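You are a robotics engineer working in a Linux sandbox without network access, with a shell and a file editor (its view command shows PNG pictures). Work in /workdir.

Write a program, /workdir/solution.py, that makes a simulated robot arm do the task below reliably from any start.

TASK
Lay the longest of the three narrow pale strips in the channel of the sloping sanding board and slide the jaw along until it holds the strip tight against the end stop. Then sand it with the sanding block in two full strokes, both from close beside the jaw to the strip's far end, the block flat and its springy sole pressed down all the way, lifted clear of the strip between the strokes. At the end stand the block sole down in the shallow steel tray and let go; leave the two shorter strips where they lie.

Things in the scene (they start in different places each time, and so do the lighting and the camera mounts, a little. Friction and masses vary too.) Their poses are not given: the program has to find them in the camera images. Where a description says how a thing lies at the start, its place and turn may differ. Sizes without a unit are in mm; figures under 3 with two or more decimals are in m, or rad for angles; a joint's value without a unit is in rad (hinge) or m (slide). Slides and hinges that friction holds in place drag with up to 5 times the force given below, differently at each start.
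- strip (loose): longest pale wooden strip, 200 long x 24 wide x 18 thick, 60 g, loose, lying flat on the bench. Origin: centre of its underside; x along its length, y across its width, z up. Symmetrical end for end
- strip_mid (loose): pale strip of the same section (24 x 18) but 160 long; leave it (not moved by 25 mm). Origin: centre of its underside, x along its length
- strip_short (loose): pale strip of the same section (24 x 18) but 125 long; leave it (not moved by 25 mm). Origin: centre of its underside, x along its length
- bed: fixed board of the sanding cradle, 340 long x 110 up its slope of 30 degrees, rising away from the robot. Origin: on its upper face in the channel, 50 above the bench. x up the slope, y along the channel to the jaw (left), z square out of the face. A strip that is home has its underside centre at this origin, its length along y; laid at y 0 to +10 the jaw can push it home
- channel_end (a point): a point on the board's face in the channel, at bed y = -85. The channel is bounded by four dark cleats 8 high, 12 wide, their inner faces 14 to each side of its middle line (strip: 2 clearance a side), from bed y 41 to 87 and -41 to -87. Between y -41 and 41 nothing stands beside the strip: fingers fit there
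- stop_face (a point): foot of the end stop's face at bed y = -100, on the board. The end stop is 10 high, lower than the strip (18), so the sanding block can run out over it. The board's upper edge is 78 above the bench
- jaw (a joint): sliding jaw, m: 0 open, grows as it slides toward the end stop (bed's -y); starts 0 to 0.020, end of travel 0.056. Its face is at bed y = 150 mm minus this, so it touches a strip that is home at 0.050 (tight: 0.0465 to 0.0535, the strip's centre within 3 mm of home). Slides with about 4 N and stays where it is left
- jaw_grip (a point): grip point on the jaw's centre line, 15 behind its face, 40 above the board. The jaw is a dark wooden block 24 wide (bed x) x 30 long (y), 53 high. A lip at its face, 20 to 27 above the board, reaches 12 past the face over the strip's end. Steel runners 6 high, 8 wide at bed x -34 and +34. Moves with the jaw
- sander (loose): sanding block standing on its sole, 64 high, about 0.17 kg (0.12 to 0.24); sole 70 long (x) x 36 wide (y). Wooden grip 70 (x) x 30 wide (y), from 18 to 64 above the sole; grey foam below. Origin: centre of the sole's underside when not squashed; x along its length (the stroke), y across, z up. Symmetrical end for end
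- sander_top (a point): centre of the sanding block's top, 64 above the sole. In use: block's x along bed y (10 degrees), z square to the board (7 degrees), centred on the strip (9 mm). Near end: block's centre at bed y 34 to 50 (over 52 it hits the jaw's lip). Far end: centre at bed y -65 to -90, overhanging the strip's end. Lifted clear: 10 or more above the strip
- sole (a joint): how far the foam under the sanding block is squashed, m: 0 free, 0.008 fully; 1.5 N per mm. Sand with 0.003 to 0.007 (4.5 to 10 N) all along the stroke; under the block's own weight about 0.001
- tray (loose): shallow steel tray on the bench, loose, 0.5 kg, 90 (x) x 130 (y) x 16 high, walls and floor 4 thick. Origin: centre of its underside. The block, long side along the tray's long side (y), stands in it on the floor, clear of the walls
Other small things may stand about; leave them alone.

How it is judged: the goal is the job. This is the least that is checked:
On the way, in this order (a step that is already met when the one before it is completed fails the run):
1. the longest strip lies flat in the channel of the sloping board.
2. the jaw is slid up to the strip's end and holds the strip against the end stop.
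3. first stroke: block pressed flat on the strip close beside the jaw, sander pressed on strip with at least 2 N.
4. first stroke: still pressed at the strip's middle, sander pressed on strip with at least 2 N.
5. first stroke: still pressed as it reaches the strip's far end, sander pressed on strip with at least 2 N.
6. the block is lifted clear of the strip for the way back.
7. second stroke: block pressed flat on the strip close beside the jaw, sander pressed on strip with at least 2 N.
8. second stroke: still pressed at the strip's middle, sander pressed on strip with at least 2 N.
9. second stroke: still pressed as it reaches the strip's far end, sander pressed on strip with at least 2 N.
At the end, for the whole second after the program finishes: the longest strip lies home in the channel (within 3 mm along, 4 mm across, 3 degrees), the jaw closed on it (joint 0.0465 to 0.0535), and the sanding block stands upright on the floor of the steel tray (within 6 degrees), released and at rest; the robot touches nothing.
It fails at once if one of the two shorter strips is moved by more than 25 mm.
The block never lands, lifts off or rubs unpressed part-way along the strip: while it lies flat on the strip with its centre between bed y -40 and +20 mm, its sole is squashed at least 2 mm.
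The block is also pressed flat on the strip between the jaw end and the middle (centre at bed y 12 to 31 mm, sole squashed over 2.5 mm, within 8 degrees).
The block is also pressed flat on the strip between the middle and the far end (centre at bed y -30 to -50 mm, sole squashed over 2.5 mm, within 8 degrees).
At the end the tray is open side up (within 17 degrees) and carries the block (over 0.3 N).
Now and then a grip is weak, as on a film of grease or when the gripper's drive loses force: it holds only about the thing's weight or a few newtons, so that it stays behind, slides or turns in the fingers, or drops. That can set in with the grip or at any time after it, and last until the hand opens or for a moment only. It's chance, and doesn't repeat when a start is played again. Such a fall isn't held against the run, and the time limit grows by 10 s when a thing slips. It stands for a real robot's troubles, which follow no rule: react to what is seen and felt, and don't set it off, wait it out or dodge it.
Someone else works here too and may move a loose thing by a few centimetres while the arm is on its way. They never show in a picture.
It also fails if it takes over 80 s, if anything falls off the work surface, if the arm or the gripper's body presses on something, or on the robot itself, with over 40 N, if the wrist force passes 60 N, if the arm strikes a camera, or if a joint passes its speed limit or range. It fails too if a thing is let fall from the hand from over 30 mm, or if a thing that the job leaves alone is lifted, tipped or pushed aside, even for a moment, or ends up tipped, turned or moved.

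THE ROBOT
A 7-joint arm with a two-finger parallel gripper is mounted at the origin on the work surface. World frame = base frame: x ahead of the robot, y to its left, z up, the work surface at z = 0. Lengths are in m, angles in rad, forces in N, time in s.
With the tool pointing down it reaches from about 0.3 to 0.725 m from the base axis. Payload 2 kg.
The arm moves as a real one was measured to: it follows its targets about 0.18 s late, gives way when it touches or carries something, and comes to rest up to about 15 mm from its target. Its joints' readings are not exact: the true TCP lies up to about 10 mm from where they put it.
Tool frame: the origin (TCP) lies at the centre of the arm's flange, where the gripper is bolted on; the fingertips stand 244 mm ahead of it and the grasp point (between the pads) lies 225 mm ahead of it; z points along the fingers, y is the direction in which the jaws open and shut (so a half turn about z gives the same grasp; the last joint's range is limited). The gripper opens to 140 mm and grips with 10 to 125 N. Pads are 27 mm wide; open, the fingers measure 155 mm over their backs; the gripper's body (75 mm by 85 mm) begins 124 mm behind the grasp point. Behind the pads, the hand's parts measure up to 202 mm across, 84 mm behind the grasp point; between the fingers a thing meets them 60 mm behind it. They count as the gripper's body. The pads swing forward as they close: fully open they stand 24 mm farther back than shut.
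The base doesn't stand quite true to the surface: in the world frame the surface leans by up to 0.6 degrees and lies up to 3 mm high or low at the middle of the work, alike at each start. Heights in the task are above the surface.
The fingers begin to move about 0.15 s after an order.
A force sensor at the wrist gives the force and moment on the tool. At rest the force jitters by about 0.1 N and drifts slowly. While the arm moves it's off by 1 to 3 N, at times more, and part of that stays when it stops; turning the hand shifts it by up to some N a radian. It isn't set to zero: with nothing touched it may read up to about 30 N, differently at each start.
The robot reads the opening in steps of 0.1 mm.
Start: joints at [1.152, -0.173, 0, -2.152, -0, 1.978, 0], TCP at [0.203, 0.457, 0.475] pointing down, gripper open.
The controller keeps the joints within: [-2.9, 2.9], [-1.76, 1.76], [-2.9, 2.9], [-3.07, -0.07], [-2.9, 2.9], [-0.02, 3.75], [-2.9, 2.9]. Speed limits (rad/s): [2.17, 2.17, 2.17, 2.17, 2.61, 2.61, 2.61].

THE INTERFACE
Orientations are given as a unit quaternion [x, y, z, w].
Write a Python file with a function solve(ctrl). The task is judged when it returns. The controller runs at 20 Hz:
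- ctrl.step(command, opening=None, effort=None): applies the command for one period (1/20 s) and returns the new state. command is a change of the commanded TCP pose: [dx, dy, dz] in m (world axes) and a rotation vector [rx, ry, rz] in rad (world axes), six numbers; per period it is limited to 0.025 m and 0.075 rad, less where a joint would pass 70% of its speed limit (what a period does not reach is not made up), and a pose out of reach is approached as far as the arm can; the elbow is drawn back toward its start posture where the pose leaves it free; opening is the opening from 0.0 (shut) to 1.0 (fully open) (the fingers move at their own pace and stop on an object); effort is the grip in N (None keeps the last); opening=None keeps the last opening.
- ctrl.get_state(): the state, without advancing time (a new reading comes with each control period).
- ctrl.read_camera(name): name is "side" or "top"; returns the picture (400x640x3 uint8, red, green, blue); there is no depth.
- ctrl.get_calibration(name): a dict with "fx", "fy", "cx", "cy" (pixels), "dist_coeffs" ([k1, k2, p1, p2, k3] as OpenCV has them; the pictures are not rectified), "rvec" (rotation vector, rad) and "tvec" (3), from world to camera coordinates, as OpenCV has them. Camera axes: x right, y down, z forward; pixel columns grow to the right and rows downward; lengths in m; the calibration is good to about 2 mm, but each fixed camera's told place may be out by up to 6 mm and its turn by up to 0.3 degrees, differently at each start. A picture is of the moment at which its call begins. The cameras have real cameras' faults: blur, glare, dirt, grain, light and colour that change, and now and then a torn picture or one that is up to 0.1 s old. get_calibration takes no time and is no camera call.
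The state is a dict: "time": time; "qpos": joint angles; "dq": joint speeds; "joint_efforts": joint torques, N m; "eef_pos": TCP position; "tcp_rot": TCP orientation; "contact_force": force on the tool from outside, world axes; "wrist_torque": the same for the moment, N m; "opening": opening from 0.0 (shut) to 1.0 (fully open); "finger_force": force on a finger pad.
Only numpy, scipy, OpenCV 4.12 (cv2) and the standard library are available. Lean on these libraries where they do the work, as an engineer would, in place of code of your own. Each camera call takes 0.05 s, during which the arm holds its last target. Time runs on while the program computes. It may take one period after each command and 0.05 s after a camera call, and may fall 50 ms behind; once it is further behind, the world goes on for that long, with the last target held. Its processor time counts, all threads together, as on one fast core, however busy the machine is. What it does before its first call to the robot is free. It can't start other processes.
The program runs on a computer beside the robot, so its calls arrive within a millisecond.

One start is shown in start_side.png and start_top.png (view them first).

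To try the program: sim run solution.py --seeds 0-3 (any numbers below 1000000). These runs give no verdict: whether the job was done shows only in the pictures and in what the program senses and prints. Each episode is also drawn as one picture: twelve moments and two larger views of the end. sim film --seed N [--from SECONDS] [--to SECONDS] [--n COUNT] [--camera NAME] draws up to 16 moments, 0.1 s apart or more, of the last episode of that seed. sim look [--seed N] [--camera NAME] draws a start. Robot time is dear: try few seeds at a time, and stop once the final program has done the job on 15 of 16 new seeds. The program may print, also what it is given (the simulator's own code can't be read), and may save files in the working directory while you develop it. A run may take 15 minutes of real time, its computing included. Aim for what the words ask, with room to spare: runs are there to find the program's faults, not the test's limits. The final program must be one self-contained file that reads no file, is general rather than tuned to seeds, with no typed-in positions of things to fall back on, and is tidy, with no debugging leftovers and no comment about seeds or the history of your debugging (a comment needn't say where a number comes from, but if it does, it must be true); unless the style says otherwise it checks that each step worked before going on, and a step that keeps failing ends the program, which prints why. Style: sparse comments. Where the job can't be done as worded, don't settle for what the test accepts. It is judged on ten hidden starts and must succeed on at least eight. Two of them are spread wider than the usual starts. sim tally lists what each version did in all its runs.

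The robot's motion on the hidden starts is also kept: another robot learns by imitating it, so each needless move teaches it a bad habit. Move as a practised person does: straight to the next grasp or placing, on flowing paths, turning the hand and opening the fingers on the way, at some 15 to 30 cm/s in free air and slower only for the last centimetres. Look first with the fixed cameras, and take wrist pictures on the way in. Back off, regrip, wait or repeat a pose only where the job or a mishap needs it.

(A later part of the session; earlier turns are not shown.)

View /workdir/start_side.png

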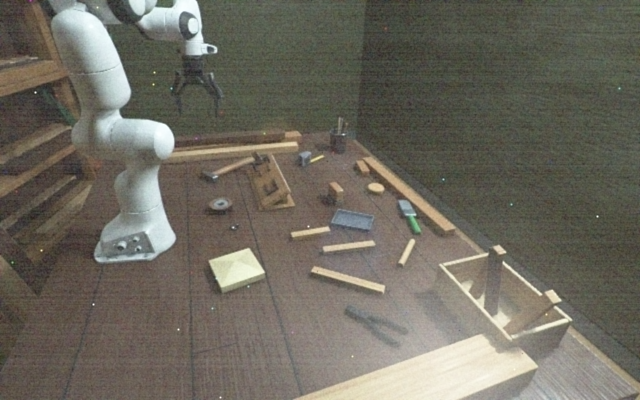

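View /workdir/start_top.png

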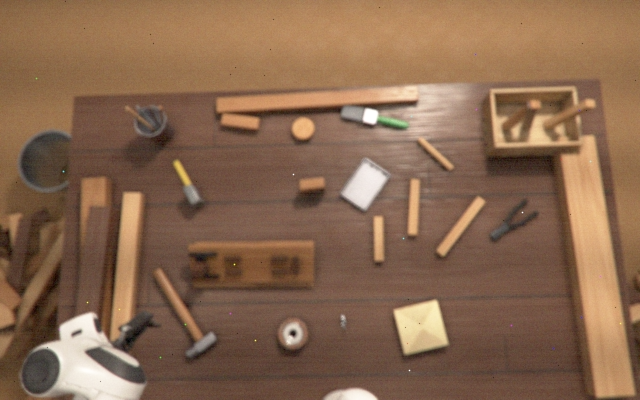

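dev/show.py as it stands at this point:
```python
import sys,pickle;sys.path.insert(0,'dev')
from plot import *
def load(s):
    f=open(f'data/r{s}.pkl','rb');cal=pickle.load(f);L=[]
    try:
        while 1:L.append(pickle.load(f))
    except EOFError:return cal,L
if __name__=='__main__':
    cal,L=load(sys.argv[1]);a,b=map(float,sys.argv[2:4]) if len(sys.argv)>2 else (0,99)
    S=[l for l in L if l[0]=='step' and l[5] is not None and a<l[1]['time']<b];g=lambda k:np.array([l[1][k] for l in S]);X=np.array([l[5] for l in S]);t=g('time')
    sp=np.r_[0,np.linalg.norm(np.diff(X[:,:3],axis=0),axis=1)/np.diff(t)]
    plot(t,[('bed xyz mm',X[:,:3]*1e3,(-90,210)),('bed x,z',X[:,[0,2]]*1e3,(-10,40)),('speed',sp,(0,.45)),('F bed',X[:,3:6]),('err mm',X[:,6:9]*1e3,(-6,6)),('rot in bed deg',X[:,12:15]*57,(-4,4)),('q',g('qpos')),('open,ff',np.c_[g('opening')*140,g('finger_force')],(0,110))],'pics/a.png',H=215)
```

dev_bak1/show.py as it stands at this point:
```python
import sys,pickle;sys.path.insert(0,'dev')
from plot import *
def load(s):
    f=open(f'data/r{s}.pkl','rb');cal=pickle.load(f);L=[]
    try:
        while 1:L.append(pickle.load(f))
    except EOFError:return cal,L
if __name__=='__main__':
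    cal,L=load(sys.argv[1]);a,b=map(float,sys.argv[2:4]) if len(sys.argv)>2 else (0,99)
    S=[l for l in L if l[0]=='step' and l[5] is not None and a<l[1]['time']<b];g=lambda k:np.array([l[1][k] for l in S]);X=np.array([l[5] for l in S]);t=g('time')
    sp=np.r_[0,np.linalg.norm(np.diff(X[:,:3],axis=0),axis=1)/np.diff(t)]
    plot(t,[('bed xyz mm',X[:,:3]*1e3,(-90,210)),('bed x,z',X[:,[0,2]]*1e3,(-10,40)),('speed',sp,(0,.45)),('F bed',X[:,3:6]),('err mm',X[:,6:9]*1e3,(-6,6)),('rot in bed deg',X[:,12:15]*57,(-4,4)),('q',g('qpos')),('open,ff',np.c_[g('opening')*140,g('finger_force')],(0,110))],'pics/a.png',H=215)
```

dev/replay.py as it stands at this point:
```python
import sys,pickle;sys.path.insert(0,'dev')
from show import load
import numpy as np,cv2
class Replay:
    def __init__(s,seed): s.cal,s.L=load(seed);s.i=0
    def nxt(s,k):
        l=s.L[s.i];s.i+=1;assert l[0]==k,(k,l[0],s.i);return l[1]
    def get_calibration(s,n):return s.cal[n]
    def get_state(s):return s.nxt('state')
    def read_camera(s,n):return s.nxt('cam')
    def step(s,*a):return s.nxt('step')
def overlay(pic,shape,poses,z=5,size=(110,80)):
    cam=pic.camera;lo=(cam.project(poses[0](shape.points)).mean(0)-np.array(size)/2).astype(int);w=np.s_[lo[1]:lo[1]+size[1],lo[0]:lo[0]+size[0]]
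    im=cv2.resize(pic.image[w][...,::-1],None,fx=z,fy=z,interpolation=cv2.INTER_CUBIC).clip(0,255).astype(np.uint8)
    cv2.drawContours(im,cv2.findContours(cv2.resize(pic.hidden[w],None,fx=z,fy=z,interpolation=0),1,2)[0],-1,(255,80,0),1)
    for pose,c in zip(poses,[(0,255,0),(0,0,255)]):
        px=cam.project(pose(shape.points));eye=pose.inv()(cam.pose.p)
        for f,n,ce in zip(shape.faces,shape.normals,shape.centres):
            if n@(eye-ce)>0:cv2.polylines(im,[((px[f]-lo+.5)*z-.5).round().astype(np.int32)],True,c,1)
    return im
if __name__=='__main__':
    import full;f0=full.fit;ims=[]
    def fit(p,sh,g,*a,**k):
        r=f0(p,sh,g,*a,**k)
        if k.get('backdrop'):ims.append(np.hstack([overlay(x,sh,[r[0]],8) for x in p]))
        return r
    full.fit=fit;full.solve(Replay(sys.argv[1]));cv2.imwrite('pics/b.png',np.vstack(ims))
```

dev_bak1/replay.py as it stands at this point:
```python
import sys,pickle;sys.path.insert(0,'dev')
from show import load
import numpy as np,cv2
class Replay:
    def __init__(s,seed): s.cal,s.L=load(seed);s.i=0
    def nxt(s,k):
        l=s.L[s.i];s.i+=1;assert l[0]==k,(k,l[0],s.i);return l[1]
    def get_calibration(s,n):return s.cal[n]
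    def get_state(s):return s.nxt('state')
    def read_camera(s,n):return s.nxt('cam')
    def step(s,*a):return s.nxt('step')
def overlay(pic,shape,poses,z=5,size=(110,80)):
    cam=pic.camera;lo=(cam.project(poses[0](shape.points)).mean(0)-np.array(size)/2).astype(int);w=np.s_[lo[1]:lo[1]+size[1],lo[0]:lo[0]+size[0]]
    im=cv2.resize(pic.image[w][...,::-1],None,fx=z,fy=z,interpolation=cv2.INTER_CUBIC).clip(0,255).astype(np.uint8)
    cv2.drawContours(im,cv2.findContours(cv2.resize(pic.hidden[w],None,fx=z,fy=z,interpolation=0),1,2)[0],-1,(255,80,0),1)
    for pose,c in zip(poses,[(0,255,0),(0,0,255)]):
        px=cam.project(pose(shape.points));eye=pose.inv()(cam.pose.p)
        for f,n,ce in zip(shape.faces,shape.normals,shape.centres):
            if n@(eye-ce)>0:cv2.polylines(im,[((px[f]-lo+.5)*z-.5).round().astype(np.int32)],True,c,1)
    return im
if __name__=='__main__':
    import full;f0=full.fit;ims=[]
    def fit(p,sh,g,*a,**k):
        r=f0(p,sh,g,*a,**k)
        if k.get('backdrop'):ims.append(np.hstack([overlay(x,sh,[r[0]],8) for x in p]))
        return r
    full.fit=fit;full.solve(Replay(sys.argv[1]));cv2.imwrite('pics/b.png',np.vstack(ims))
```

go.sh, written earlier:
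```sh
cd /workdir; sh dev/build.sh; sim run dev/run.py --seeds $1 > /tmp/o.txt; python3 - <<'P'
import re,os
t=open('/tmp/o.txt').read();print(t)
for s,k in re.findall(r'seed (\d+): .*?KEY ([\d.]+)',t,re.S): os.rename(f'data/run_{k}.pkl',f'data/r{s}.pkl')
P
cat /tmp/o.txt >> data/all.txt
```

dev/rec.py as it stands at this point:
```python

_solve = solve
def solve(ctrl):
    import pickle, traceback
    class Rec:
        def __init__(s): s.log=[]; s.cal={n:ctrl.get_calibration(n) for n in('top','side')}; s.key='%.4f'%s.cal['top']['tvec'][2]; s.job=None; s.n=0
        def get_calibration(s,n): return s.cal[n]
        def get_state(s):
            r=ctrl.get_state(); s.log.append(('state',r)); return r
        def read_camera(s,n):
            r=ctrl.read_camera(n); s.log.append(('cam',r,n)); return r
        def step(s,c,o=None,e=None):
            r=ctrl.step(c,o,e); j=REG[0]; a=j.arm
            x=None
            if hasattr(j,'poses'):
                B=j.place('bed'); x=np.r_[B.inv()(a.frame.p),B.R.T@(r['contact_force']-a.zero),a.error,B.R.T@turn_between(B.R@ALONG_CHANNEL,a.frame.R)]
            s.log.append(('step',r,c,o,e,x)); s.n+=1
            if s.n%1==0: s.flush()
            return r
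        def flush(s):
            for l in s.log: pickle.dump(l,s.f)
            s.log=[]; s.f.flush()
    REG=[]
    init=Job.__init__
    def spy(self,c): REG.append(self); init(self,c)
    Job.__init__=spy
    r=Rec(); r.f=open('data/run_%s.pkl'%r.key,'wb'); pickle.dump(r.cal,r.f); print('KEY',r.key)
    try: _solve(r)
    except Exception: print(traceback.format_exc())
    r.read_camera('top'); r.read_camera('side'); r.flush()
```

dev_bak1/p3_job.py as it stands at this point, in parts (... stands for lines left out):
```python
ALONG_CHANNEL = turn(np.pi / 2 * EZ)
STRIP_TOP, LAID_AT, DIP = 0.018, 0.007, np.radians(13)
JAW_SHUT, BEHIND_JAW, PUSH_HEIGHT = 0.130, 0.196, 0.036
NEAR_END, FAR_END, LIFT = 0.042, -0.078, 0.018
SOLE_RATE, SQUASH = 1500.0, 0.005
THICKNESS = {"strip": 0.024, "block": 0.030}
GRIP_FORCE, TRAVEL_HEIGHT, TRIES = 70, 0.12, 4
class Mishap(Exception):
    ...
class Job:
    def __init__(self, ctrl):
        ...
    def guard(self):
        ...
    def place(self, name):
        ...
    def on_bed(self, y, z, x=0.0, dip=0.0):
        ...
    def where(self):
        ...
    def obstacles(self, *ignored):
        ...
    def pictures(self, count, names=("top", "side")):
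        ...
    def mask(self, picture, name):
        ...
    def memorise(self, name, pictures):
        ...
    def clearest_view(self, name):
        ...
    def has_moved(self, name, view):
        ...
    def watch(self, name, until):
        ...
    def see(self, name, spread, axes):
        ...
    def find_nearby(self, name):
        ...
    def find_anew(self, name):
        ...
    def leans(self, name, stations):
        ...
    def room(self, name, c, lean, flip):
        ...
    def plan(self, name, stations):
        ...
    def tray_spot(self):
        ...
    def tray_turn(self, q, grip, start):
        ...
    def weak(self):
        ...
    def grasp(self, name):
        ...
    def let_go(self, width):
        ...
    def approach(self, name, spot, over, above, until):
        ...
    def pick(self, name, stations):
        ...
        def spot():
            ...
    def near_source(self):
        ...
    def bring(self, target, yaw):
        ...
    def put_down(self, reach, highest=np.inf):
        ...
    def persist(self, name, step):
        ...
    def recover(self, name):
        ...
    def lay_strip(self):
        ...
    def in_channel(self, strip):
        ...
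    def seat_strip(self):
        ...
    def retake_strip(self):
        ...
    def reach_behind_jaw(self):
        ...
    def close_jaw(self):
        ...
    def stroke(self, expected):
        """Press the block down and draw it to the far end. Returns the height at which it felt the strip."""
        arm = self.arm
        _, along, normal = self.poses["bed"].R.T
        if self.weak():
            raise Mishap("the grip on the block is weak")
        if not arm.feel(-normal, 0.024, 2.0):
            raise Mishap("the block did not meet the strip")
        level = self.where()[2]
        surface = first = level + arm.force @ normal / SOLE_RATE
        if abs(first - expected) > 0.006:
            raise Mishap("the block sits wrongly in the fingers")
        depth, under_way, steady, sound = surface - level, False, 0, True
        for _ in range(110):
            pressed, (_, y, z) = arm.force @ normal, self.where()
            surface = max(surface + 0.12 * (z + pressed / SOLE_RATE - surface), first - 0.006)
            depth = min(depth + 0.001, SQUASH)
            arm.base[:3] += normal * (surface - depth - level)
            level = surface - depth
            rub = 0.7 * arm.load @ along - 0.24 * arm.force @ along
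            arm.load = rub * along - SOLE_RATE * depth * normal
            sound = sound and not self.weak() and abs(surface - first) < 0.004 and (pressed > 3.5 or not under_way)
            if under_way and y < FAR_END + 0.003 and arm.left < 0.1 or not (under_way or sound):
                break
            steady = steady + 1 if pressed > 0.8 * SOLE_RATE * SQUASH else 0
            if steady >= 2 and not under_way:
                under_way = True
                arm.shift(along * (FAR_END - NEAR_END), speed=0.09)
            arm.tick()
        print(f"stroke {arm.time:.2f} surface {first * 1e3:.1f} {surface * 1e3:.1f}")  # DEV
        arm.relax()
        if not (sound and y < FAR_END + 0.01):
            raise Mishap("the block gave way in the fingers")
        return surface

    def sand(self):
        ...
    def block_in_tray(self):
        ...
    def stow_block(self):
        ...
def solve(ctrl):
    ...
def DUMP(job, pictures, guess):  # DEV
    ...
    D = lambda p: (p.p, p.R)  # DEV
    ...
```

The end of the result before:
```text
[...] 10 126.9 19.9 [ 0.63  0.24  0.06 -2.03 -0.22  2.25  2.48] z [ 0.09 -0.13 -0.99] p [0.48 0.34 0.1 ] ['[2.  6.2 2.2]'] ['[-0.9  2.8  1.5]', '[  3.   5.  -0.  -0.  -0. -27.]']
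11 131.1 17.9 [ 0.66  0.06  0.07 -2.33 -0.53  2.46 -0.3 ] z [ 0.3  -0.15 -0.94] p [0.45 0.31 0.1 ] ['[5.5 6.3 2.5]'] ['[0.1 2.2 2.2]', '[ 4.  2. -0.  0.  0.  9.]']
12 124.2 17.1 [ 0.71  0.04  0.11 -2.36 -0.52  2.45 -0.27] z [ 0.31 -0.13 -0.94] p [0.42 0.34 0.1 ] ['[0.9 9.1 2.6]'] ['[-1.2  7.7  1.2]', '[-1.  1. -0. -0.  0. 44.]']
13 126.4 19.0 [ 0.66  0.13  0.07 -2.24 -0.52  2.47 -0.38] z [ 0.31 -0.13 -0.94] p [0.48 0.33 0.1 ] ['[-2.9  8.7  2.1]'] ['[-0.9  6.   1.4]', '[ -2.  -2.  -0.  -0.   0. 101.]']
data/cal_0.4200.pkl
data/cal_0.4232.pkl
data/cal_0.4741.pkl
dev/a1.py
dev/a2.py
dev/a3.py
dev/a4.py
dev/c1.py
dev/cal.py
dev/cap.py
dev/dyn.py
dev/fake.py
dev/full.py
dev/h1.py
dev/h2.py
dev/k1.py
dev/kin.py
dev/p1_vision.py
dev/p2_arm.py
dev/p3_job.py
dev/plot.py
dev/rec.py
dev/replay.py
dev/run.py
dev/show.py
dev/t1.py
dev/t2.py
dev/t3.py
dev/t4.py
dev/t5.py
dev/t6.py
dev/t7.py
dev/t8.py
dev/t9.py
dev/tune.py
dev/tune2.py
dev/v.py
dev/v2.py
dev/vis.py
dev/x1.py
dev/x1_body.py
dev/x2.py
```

```bash
cd /workdir && grep -E "^seed [0-9]+: |upsets| s: " data/all.txt | cut -c1-260; cat > dev/t10.py <<'E'
import sys;sys.path.insert(0,'dev')
from show import load
import numpy as np
for s in range(14):
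    try:cal,L=load(s)
    except Exception:continue
    S=[l for l in L if l[0]=='step'];t=np.array([l[1]['time'] for l in S]);f=np.array([l[1]['finger_force'] for l in S]);o=np.array([l[1]['opening']*140 for l in S]);c=np.array([l[3] for l in S]);e=np.array([l[4] for l in S])
    held=(c*140<o-1)&(e>50)&(abs(np.gradient(o))<1)
    idx=np.flatnonzero(held);runs=np.split(idx,np.flatnonzero(np.diff(idx)>3)+1)
    for r in runs:
        if len(r)>4:
            w=r[f[r]<35]
            print(s,'%.1f-%.1f'%(t[r[0]],t[r[-1]]),'open %.1f'%np.median(o[r]),'WEAK %.2f-%.2f f=%.2f open %.1f..%.1f'%(t[w[0]],t[w[-1]],np.median(f[w]),o[w].min(),o[w].max()) if len(w)>2 else '')
E
python3 dev/t10.py
```

```text
seed 0: ran (31.85 s, 0.9 s of it while the program computed)
seed 1: ran (38.3 s, 0.8 s of it while the program computed)
seed 2: stopped at 28.80 s: the force at the wrist passed 60 N (28.8 s, 0.97 s of it while the program computed)
  peaks (forces smoothed over 0.04 s; joint_speed as a share of its limit): {'wrist_N': 60.19, 'joint_speed': 0.7}; upsets: ['strip was moved 19 mm at 5.2 s']
seed 3: ran (43.67 s, 0.97 s of it while the program computed)
  peaks (forces smoothed over 0.04 s; joint_speed as a share of its limit): {'wrist_N': 28.79, 'joint_speed': 0.7}; upsets: ['strip was moved 25 mm at 4.1 s']
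seed 4: ran (41.12 s, 0.92 s of it while the program computed)
seed 2: ran (40.54 s, 0.69 s of it while the program computed)
  peaks (forces smoothed over 0.04 s; joint_speed as a share of its limit): {'wrist_N': 23.96, 'joint_speed': 0.51}; upsets: ['strip was moved 19 mm at 4.6 s']
seed 3: ran (58.55 s, 0.85 s of it while the program computed)
  peaks (forces smoothed over 0.04 s; joint_speed as a share of its limit): {'wrist_N': 20.88, 'joint_speed': 0.45}; upsets: ['strip was moved 25 mm at 3.6 s']
    23.9 s: the grip on the block is weak
seed 4: ran (47.7 s, 0.85 s of it while the program computed)
    6.8 s: the strip slipped from the fingers
seed 5: ran (37.15 s, 0.75 s of it while the program computed)
seed 6: ran (36.29 s, 0.69 s of it while the program computed)
seed 7: ran (38.24 s, 0.64 s of it while the program computed)
seed 8: ran (44.56 s, 0.91 s of it while the program computed)
  peaks (forces smoothed over 0.04 s; joint_speed as a share of its limit): {'wrist_N': 26.68, 'joint_speed': 0.61}; upsets: ['strip was moved 16 mm at 3.6 s']
    7.7 s: the grip on the strip is weak
seed 9: ran (18.43 s, 0.68 s of it while the program computed)
  peaks (forces smoothed over 0.04 s; joint_speed as a share of its limit): {'wrist_N': 24.49, 'joint_speed': 0.47}; upsets: ['strip was moved 22 mm at 3.9 s']
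seed 10: ran (35.68 s, 0.83 s of it while the program computed)
seed 11: ran (37.32 s, 0.97 s of it while the program computed)
seed 9: ran (38.87 s, 0.87 s of it while the program computed)
  peaks (forces smoothed over 0.04 s; joint_speed as a share of its limit): {'wrist_N': 22.06, 'joint_speed': 0.59}; upsets: ['strip was moved 22 mm at 3.8 s']
seed 12: ran (35.86 s, 0.91 s of it while the program computed)
seed 13: ran (36.07 s, 1.02 s of it while the program computed)
  peaks (forces smoothed over 0.04 s; joint_speed as a share of its limit): {'wrist_N': 22.91, 'joint_speed': 0.58}; upsets: ['strip was moved 32 mm at 2.9 s']
0 6.4-10.4 open 20.1 
0 17.5-29.1 open 27.9 
1 6.1-12.4 open 20.1 
1 21.2-35.4 open 28.2 
2 7.9-18.1 open 19.7 
2 25.5-37.6 open 28.4 
3 7.1-12.3 open 19.9 
3 23.6-25.1 open 26.9 WEAK 23.87-24.07 f=27.82 open 29.1..29.1
3 38.5-55.6 open 28.0 
4 6.3-6.7 open 23.9 WEAK 6.52-6.67 f=1.35 open 23.9..23.9
4 16.6-21.8 open 19.9 
4 29.4-44.8 open 27.9 
5 7.2-13.3 open 19.9 
5 20.5-34.2 open 28.0 
6 6.9-12.8 open 23.4 WEAK 7.14-12.84 f=9.65 open 23.4..24.5
6 20.6-33.4 open 28.1 
7 6.7-12.7 open 23.0 WEAK 6.89-12.74 f=17.30 open 23.0..23.5
7 21.4-35.3 open 27.9 
8 6.8-7.6 open 19.8 
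8 7.8-9.8 open 18.8 
8 13.9-19.8 open 19.8 
8 28.0-41.7 open 28.4 
9 7.0-12.4 open 20.0 
9 20.8-36.0 open 67.9 
10 6.0-10.9 open 20.0 
10 19.1-32.8 open 27.9 
11 6.7-12.2 open 19.9 
11 20.6-34.4 open 27.9 
12 5.8-11.1 open 20.1 
12 19.4-33.0 open 27.8 
13 6.3-11.0 open 20.1 
13 19.5-33.2 open 27.9
```

```bash
cd /workdir && python3 - <<'E'
p=open('dev/rec.py').read()
p=p.replace("""            r=ctrl.step(c,o,e); j=REG[0]; a=j.arm
""","""            j=REG[0]; a=j.arm
            if FAULTS and j.held and eval(FAULTS[0],globals(),dict(j=j,a=a,w=j.where(),z=a.frame.p[2])):
                print('INJECT %.2f'%a.time,FAULTS.pop(0),j.where().round(3)); s.until=a.time+0.55; s.wide=(j.hold.thickness+0.003)/0.14
            if a.time<getattr(s,'until',0): o=max(o,s.wide)
            r=ctrl.step(c,o,e)
""")
p=p.replace("    REG=[]\n","    REG=[]; FAULTS=[l.strip() for l in open('dev/faults.txt') if l.strip()]\n")
open('dev/rec.py','w').write(p)
p=open('dev/p3_job.py').read()
p=p.replace("""                under_way = True
""","""                under_way = True
                MEASURE(self)  # DEV
""")
p+='''def MEASURE(job):  # DEV
    if job.strokes == 1 and 'measure' in open('dev/flags.txt').read():  # DEV
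        old = job.poses['block']; job.poses['block'] = g = job.arm.frame.moved(np.r_[job.offset, 0, 0, 0])  # DEV
        pictures = job.pictures(1); [job.mask(p, 'block') for p in pictures]; DUMP(job, pictures, g); job.poses['block'] = old  # DEV
'''
open('dev/p3_job.py','w').write(p)
E
echo measure > dev/flags.txt
printf '%s\n' "j.held=='strip' and z>0.1 and w[1]>-0.2" "j.held=='block' and z>0.09" > dev/faults.txt; sh dev/go.sh 14
```

```text
seed 14: ran (52.88 s, 1.68 s of it while the program computed)
  peaks (forces smoothed over 0.04 s; joint_speed as a share of its limit): {'wrist_N': 24.26, 'joint_speed': 0.6}
  printed:
    KEY 1.3448
    plan 0.30 strip [5.41, 0.0, 0.0, 0.0, -0.16, 0.67]
    touch [ 0.2 -0.1 -0.3]
    grasp 6.69 20.1 70
    in hand [ 0.6 -0.1  0.3]
    INJECT 8.49 j.held=='strip' and z>0.1 and w[1]>-0.2 [ 0.07  -0.197  0.042]
    9.3 s: the strip slipped from the fingers
    found strip 0.97 [ 0.342 -0.09  -0.002]
    plan 12.74 strip [3.72, 0.0, 0.0, 0.0, 0.62, -0.12]
    touch [-0.2 -1.1  1.5]
    grasp 17.36 20.1 70
    in hand [-0.3 -0.6 -0.6]
    strip down 20.46 [-4.   9.4  4.6]
    wall 21.81 True [1.3 8.1 1.4] [-1.7  1.  13.6]
    check 23.81 0.96
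      at [-0.7  8.2  2. ] [ 0.4 -0.1]
    jaw end 26.06 y 129.1 push 20.0 drag 11.7
    plan 26.21 block [11.86, 1.0, 0.44, 0.0, 0.15, -1.76]
    grasp 29.59 67.8 72
    in hand [ 0.1 -0.   0.3]
    INJECT 30.39 j.held=='block' and z>0.09 [ 0.141 -0.029 -0.035]
    30.6 s: the grip on the block is weak
    31.2 s: the block slipped from the fingers
    nearby side 0.95 [-14.   6.   0.   0.   0. -70.]
    plan 32.14 block [10.76, 0.0, 0.52, 0.0, -1.52, 1.45]
    grasp 35.77 27.9 69
    in hand [-0.5  0.  -0.4]
    stroke 41.88 surface 20.2 20.3
    stroke 46.23 surface 19.8 20.1
    tray 51.38 [-0.5  0.2 -1.8]
    block check 0.86 [  0.   3.  -0.  -0.   0. -36.]
seed 14 drawn, picture: /workdir/pics/film_49_14.png
1 run
```

View /workdir/pics/film_49_14.png

```bash
cd /workdir && cat > dev/t11.py <<'E'
import sys,glob,pickle;sys.path.insert(0,'dev')
from full import *
from replay import overlay
np.set_printoptions(precision=1,suppress=True,linewidth=200)
ims=[]
for f in sorted(sum([glob.glob(f'data/dump_{k}_*') for k in sys.argv[1:]],[])):
    d=pickle.load(open(f,'rb'))
    if d['held']!='block':continue
    P=[]
    for n,cal,pose,bd,im,hid in d['pics']:
        c=Camera(n,cal,1.4 if n=='top' else 1.);c.pose=Pose(*pose);c.backdrop=bd.astype(np.float32);p=Picture(c,[im],hid);p.image=im.astype(np.float32);P.append(p)
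    g=Pose(*d['guess']);bed=Pose(*d['bed'])
    g=g@Pose([0,0,0.004],np.eye(3));sh=Shape((0,box((-35,35),(-18,18),(1,13))),(1,box((-35,35),(-15,15),(13,59))))
    r,s=fit(P,sh,g,[.008,.008,.002,.02,.02,.02],(2,1,1,0,0),bed.R,True)
    print(f,bed.inv()(g.p)*1e3,'->',bed.inv()(r.p)*1e3,s*100)
    ims.append(np.hstack([overlay(p,sh,[g,r],8,(90,70)) for p in P]))
cv2.imwrite('pics/b.png',np.vstack(ims))
E
python3 dev/t11.py 1.3448
```

View /workdir/pics/b.png

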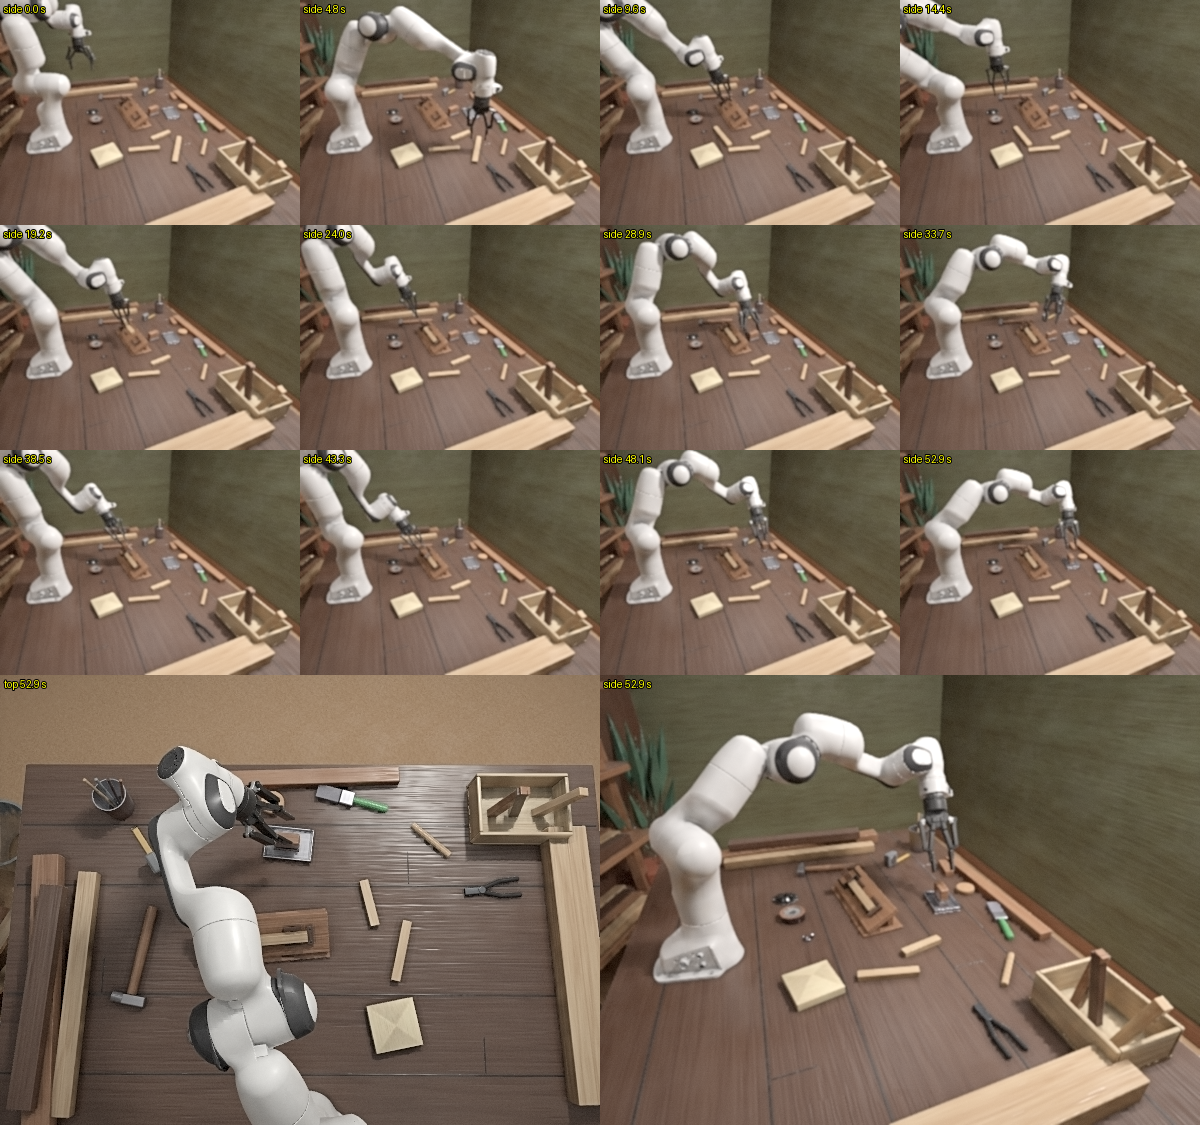

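```text
data/dump_1.3448_044.3.pkl [-0.6 42.4 19.7] -> [ 0.2 48.5 20.3] [ 0.  57.1]
```

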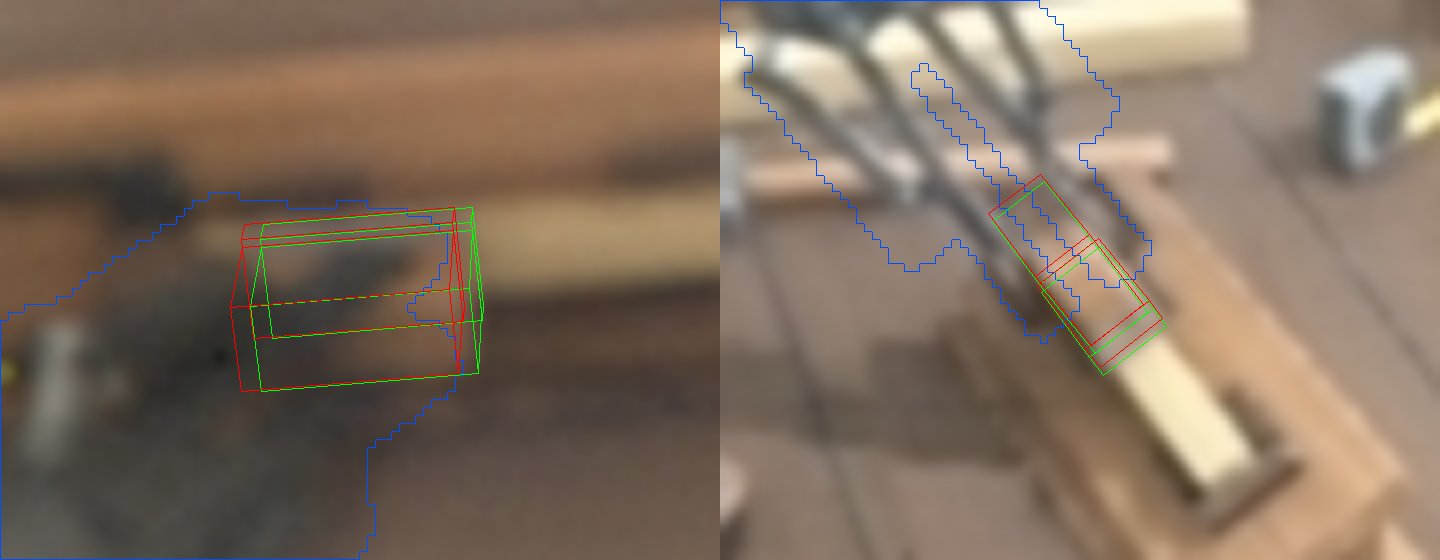

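```bash
cd /workdir && cat > dev/t12.py <<'E'
import sys,glob,pickle;sys.path.insert(0,'dev')
from full import *
np.set_printoptions(precision=1,suppress=True,linewidth=220)
for f in sorted(sum([glob.glob(f'data/dump_{k}_*') for k in sys.argv[1:]],[])):
    d=pickle.load(open(f,'rb'))
    if d['held']!='block':continue
    g=Pose(*d['guess']);bed=Pose(*d['bed']);y0=bed.inv()(g.p)[1]*1e3;out=[]
    for n,cal,pose,bd,im,hid in d['pics']:
        c=Camera(n,cal,1);c.pose=Pose(*pose);Y,X=np.meshgrid(np.arange(-125,40,1.),np.arange(-5,3.1,2))
        v=cv2.remap(im.astype(np.float32),c.project(bed(np.dstack([X,Y,18+0*X])*MM)).astype(np.float32),None,cv2.INTER_CUBIC).mean(0)
        v=v[:,:2].mean(1);dv=cv2.GaussianBlur(np.gradient(v)[None],(0,0),2)[0];y=Y[0]
        e=y[y>-25][dv[y>-25].argmin()];s=y[y<-85][dv[y<-85].argmax()];eye=bed.inv()(c.pose.p)*1e3
        par=max(0,(eye[1]-e)*59/eye[2])
        out.append(f'{n}: end {s:.0f} block centre {e+35+par:.1f} (par {par:.1f}, slope {dv[y>-25].min():.1f})')
    print(f[-16:],'reckoned %.1f'%y0,*out)
E
python3 dev/t12.py 1.3448
```

```text
1.3448_044.3.pkl reckoned 42.4 top: end -100 block centre 63.0 (par 0.0, slope -3.7) side: end -104 block centre 45.0 (par 0.0, slope -4.7)
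```

```bash
cd /workdir && printf '%s\n' "j.held=='strip' and w[2]<0.03 and abs(w[1]-0.009)<0.02 and abs(w[0])<0.03" "j.held=='block' and j.strokes==2 and z>0.1 and w[0]>0.1" > dev/faults.txt; sh dev/go.sh 15; printf '%s\n' "j.held=='strip' and w[2]<0.06 and abs(w[1]-0.009)<0.02 and abs(w[0])<0.04" "j.held=='block' and j.strokes==1 and w[1]>-0.03 and w[2]>0.03" > dev/faults.txt; sh dev/go.sh 16
```

```text
seed 15: ran (43.87 s, 1.57 s of it while the program computed)
  peaks (forces smoothed over 0.04 s; joint_speed as a share of its limit): {'wrist_N': 14.54, 'joint_speed': 0.53}
  printed:
    KEY 1.3645
    plan 0.30 strip [6.07, 0.0, 0.0, 0.0, 0.32, -0.0]
    touch [ 0.4 -0.7 -0.7]
    grasp 6.67 20.1 70
    in hand [ 0.4 -0.   0.3]
    INJECT 10.32 j.held=='strip' and w[2]<0.03 and abs(w[1]-0.009)<0.02 and abs(w[0])<0.03 [-0.     0.008  0.025]
    strip down 11.28 [-1.6 10.9  2.9]
    wall 12.47 True [0.1 9.  0.1] [-1.1 -0.4  9.4]
    check 14.43 0.94
      at [-1.9  6.2  1.7] [ 0.  -1.6]
    jaw end 16.43 y 128.0 push 11.4 drag 4.4
    plan 16.57 block [5.51, 1.0, 0.17, 0.0, -0.49, -1.08]
    grasp 20.37 68.1 72
    in hand [ 0.   1.3 -0.3]
    20.5 s: the grip on the block is weak
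    nearby side 0.95 [ -2.  -1.   0.   0.   0. -70.]
    plan 23.22 block [4.55, 1.0, 0.17, 0.0, -0.07, -1.01]
    grasp 25.48 68.7 70
    in hand [0.4 0.2 0.1]
    stroke 31.13 surface 19.6 20.0
    stroke 35.58 surface 18.9 19.1
    INJECT 36.98 j.held=='block' and j.strokes==2 and z>0.1 and w[0]>0.1 [ 0.103 -0.187  0.019]
      look 37.63 tray side 0.63 -> 0.63 [-1.2 -2.6  0. ]
    37.8 s: the block slipped from the fingers
    found block 0.80 [ 0.653 -0.074 -0.001]
    Stopped: the block is not to be seen the right way up
seed 15 drawn, picture: /workdir/pics/film_50_15.png
1 run

seed 16: ran (49.46 s, 1.21 s of it while the program computed)
  peaks (forces smoothed over 0.04 s; joint_speed as a share of its limit): {'wrist_N': 24.79, 'joint_speed': 0.53}; upsets: ['strip was moved 20 mm at 3.2 s']
  printed:
    KEY 1.3285
    plan 0.30 strip [4.65, 0.0, 0.0, 0.0, -0.94, 1.32]
      look 3.64 strip side 0.77 -> 0.96 [21.6 -2.8  0. ]
    touch [ 0.7 -0.2 -1.9]
    grasp 6.79 20.0 70
    in hand [0.6 0.  0.7]
    INJECT 9.29 j.held=='strip' and w[2]<0.06 and abs(w[1]-0.009)<0.02 and abs(w[0])<0.04 [0.017 0.009 0.058]
    strip down 10.24 [-2.8  8.9  9.9]
    wall 11.54 True [ 4.7  8.6 10. ] [-1.1 -1.2 10.9]
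    strip down 12.44 [-5.4 16.6 11. ]
    wall 13.94 False [ 4.6 16.6 10. ] [-0.6 -2.1  9.5]
    strip down 15.19 [-8.2  7.3 12.3]
    wall 15.94 True [-7.8  7.8 12.2] [ 0.6 -1.4  0.2]
    15.9 s: the strip does not go into the channel
    nearby side 0.95 [-3. -4.  0.  0.  0.  0.]
    plan 21.19 strip [2.36, 0.0, 0.0, 0.0, 0.0, 1.32]
    touch [ 1.  -0.3  0.1]
    grasp 23.76 20.0 70
    in hand [ 0.4 -0.4  0.6]
    strip down 27.36 [-2.3  9.   5.4]
    wall 28.61 True [1.7 8.8 3.8] [-0.3 -0.5  1.6]
    check 30.61 0.91
      at [-1.   4.1  1.4] [-0.1 -1.4]
    jaw end 32.76 y 134.5 push 20.2 drag 12.2
    plan 32.91 block [7.15, 1.0, 0.26, 0.0, -2.16, 0.57]
    grasp 37.42 68.0 73
    in hand [0.4 1.1 0.3]
    stroke 42.82 surface 20.1 19.0
    INJECT 43.72 j.held=='block' and j.strokes==1 and w[1]>-0.03 and w[2]>0.03 [ 0.002 -0.021  0.038]
    44.5 s: the block slipped from the fingers
    found block 0.79 [ 0.317  0.136 -0.   ]
    Stopped: the block is not to be seen the right way up
seed 16 drawn, picture: /workdir/pics/film_51_16.png
1 run
```

View /workdir/pics/film_50_15.png

View /workdir/pics/film_51_16.png

```bash
cd /workdir && python3 dev/t12.py 1.3645; python3 dev/t11.py 1.3645; python3 dev/t10.py | tail -0; python3 - <<'E'
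import sys;sys.path.insert(0,'dev')
from show import load
cal,L=load(15)
for l in L:
    if l[0]=='step' and 20.1<l[1]['time']<21.3:print(round(l[1]['time'],2),round(l[1]['opening']*140,1),round(l[1]['finger_force'],1))
E
```

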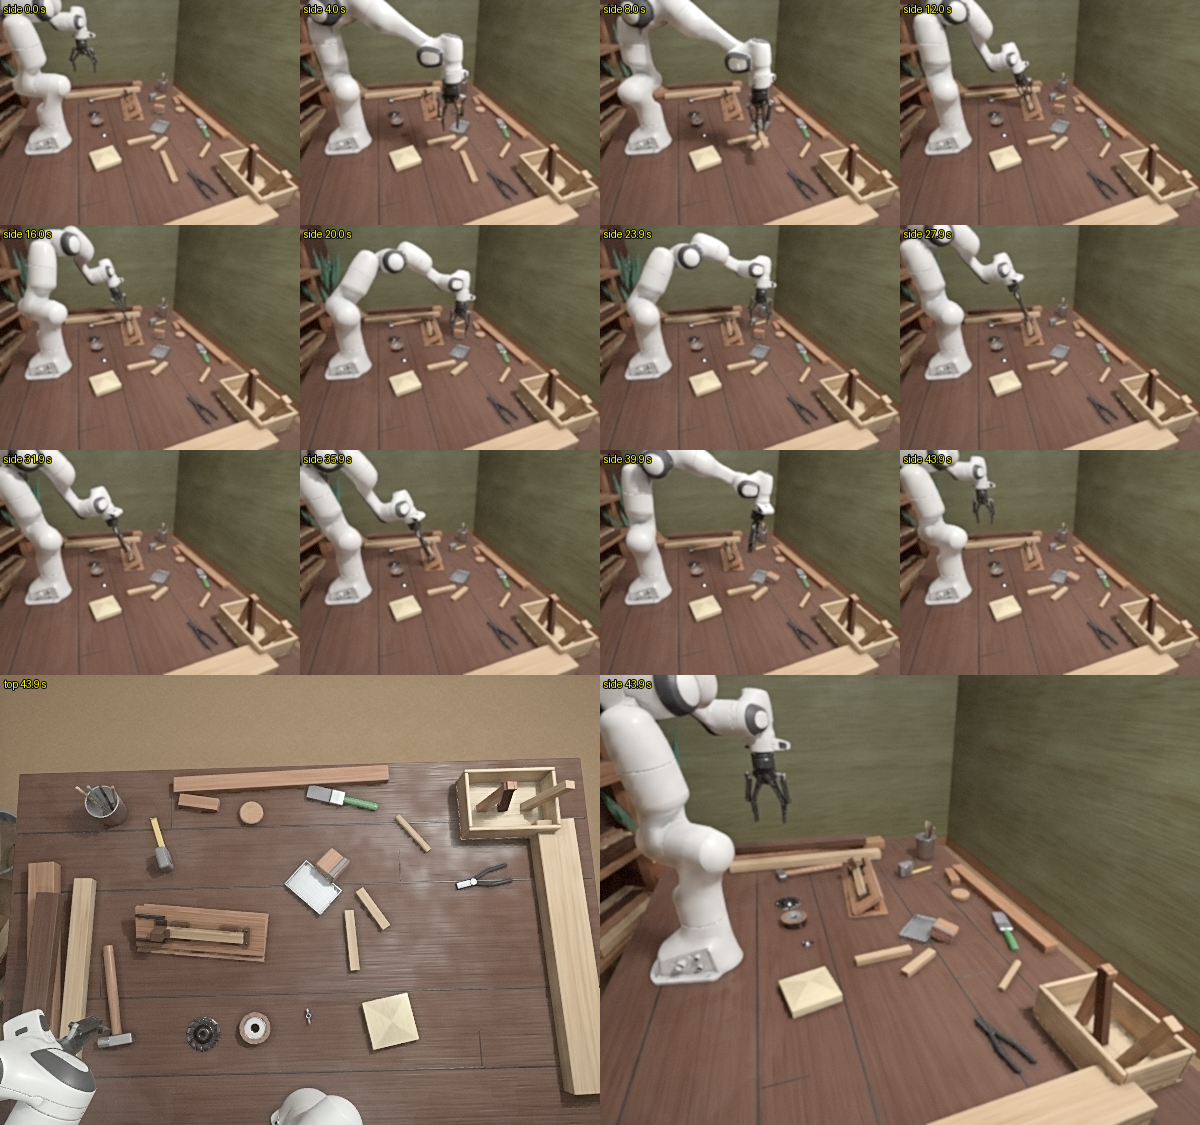

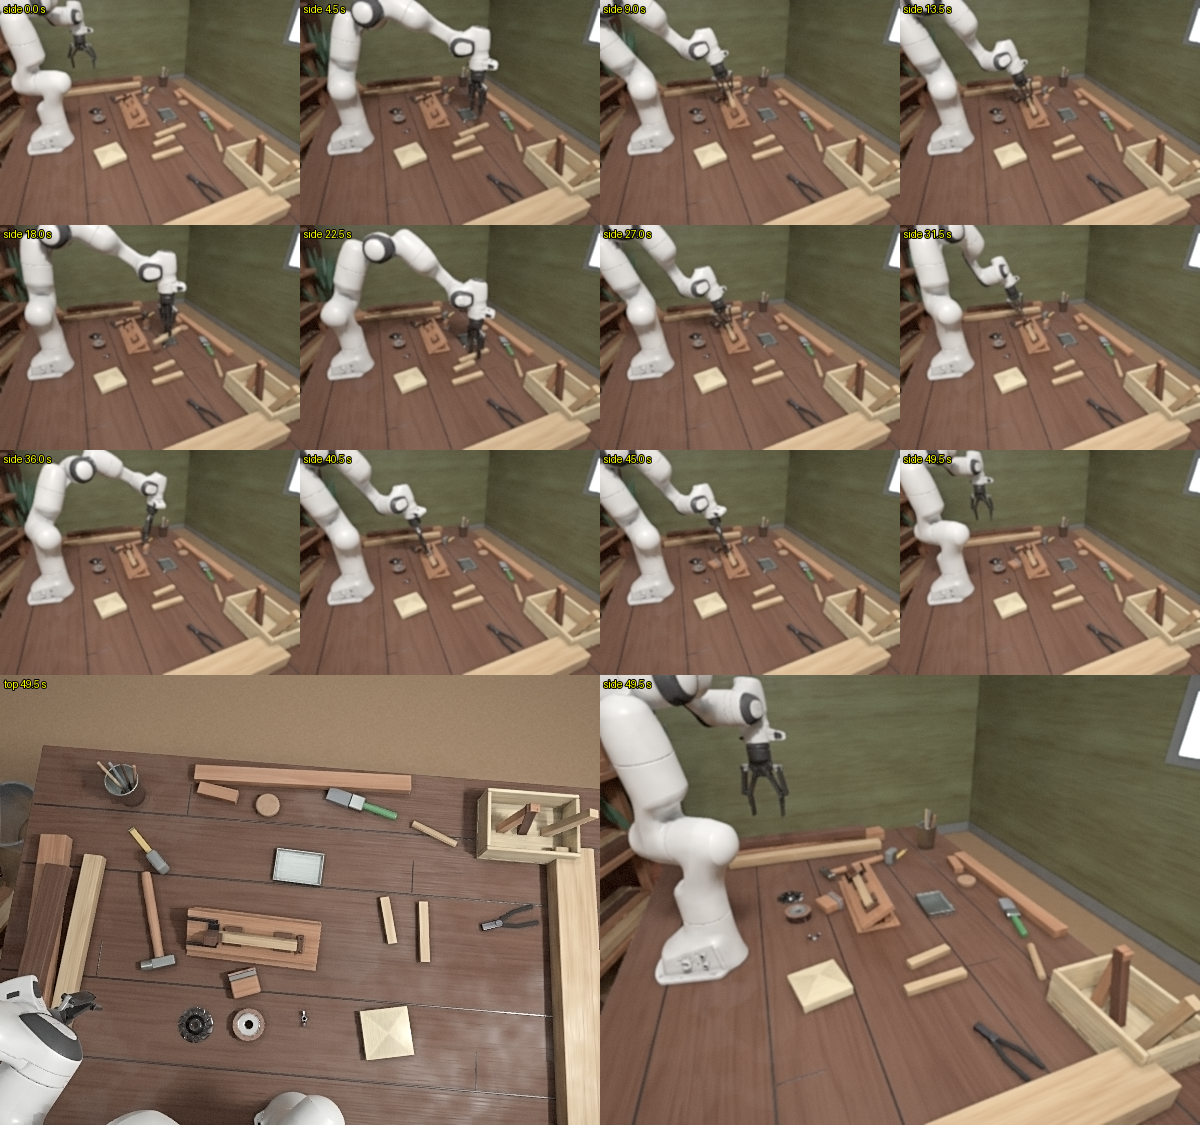

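```text
1.3645_033.6.pkl reckoned 41.5 top: end -104 block centre 37.0 (par 0.0, slope -2.1) side: end -117 block centre 38.0 (par 0.0, slope -2.6)
data/dump_1.3645_033.6.pkl [ 0.  41.5 18.2] -> [ 0.  41.5 18.2] [0. 0.]
20.12 78.2 0.0
20.17 74.2 0.0
20.22 70.2 0.1
20.27 68.3 66.2
20.32 68.1 71.9
20.37 68.1 72.0
20.42 68.1 72.1
20.47 68.1 72.1
20.52 69.4 22.0
20.57 69.5 18.1
20.62 69.5 17.6
20.67 69.5 17.5
20.72 69.5 17.5
20.77 69.5 17.5
20.82 69.5 17.5
20.87 69.5 17.5
20.92 69.5 17.5
20.97 69.5 17.5
21.02 69.5 17.5
21.07 69.5 17.5
21.12 69.5 17.5
21.17 69.5 17.5
21.22 69.5 17.5
21.27 69.5 17.5
Exception ignored on flushing sys.stdout:
BrokenPipeError: [Errno 32] Broken pipe
```

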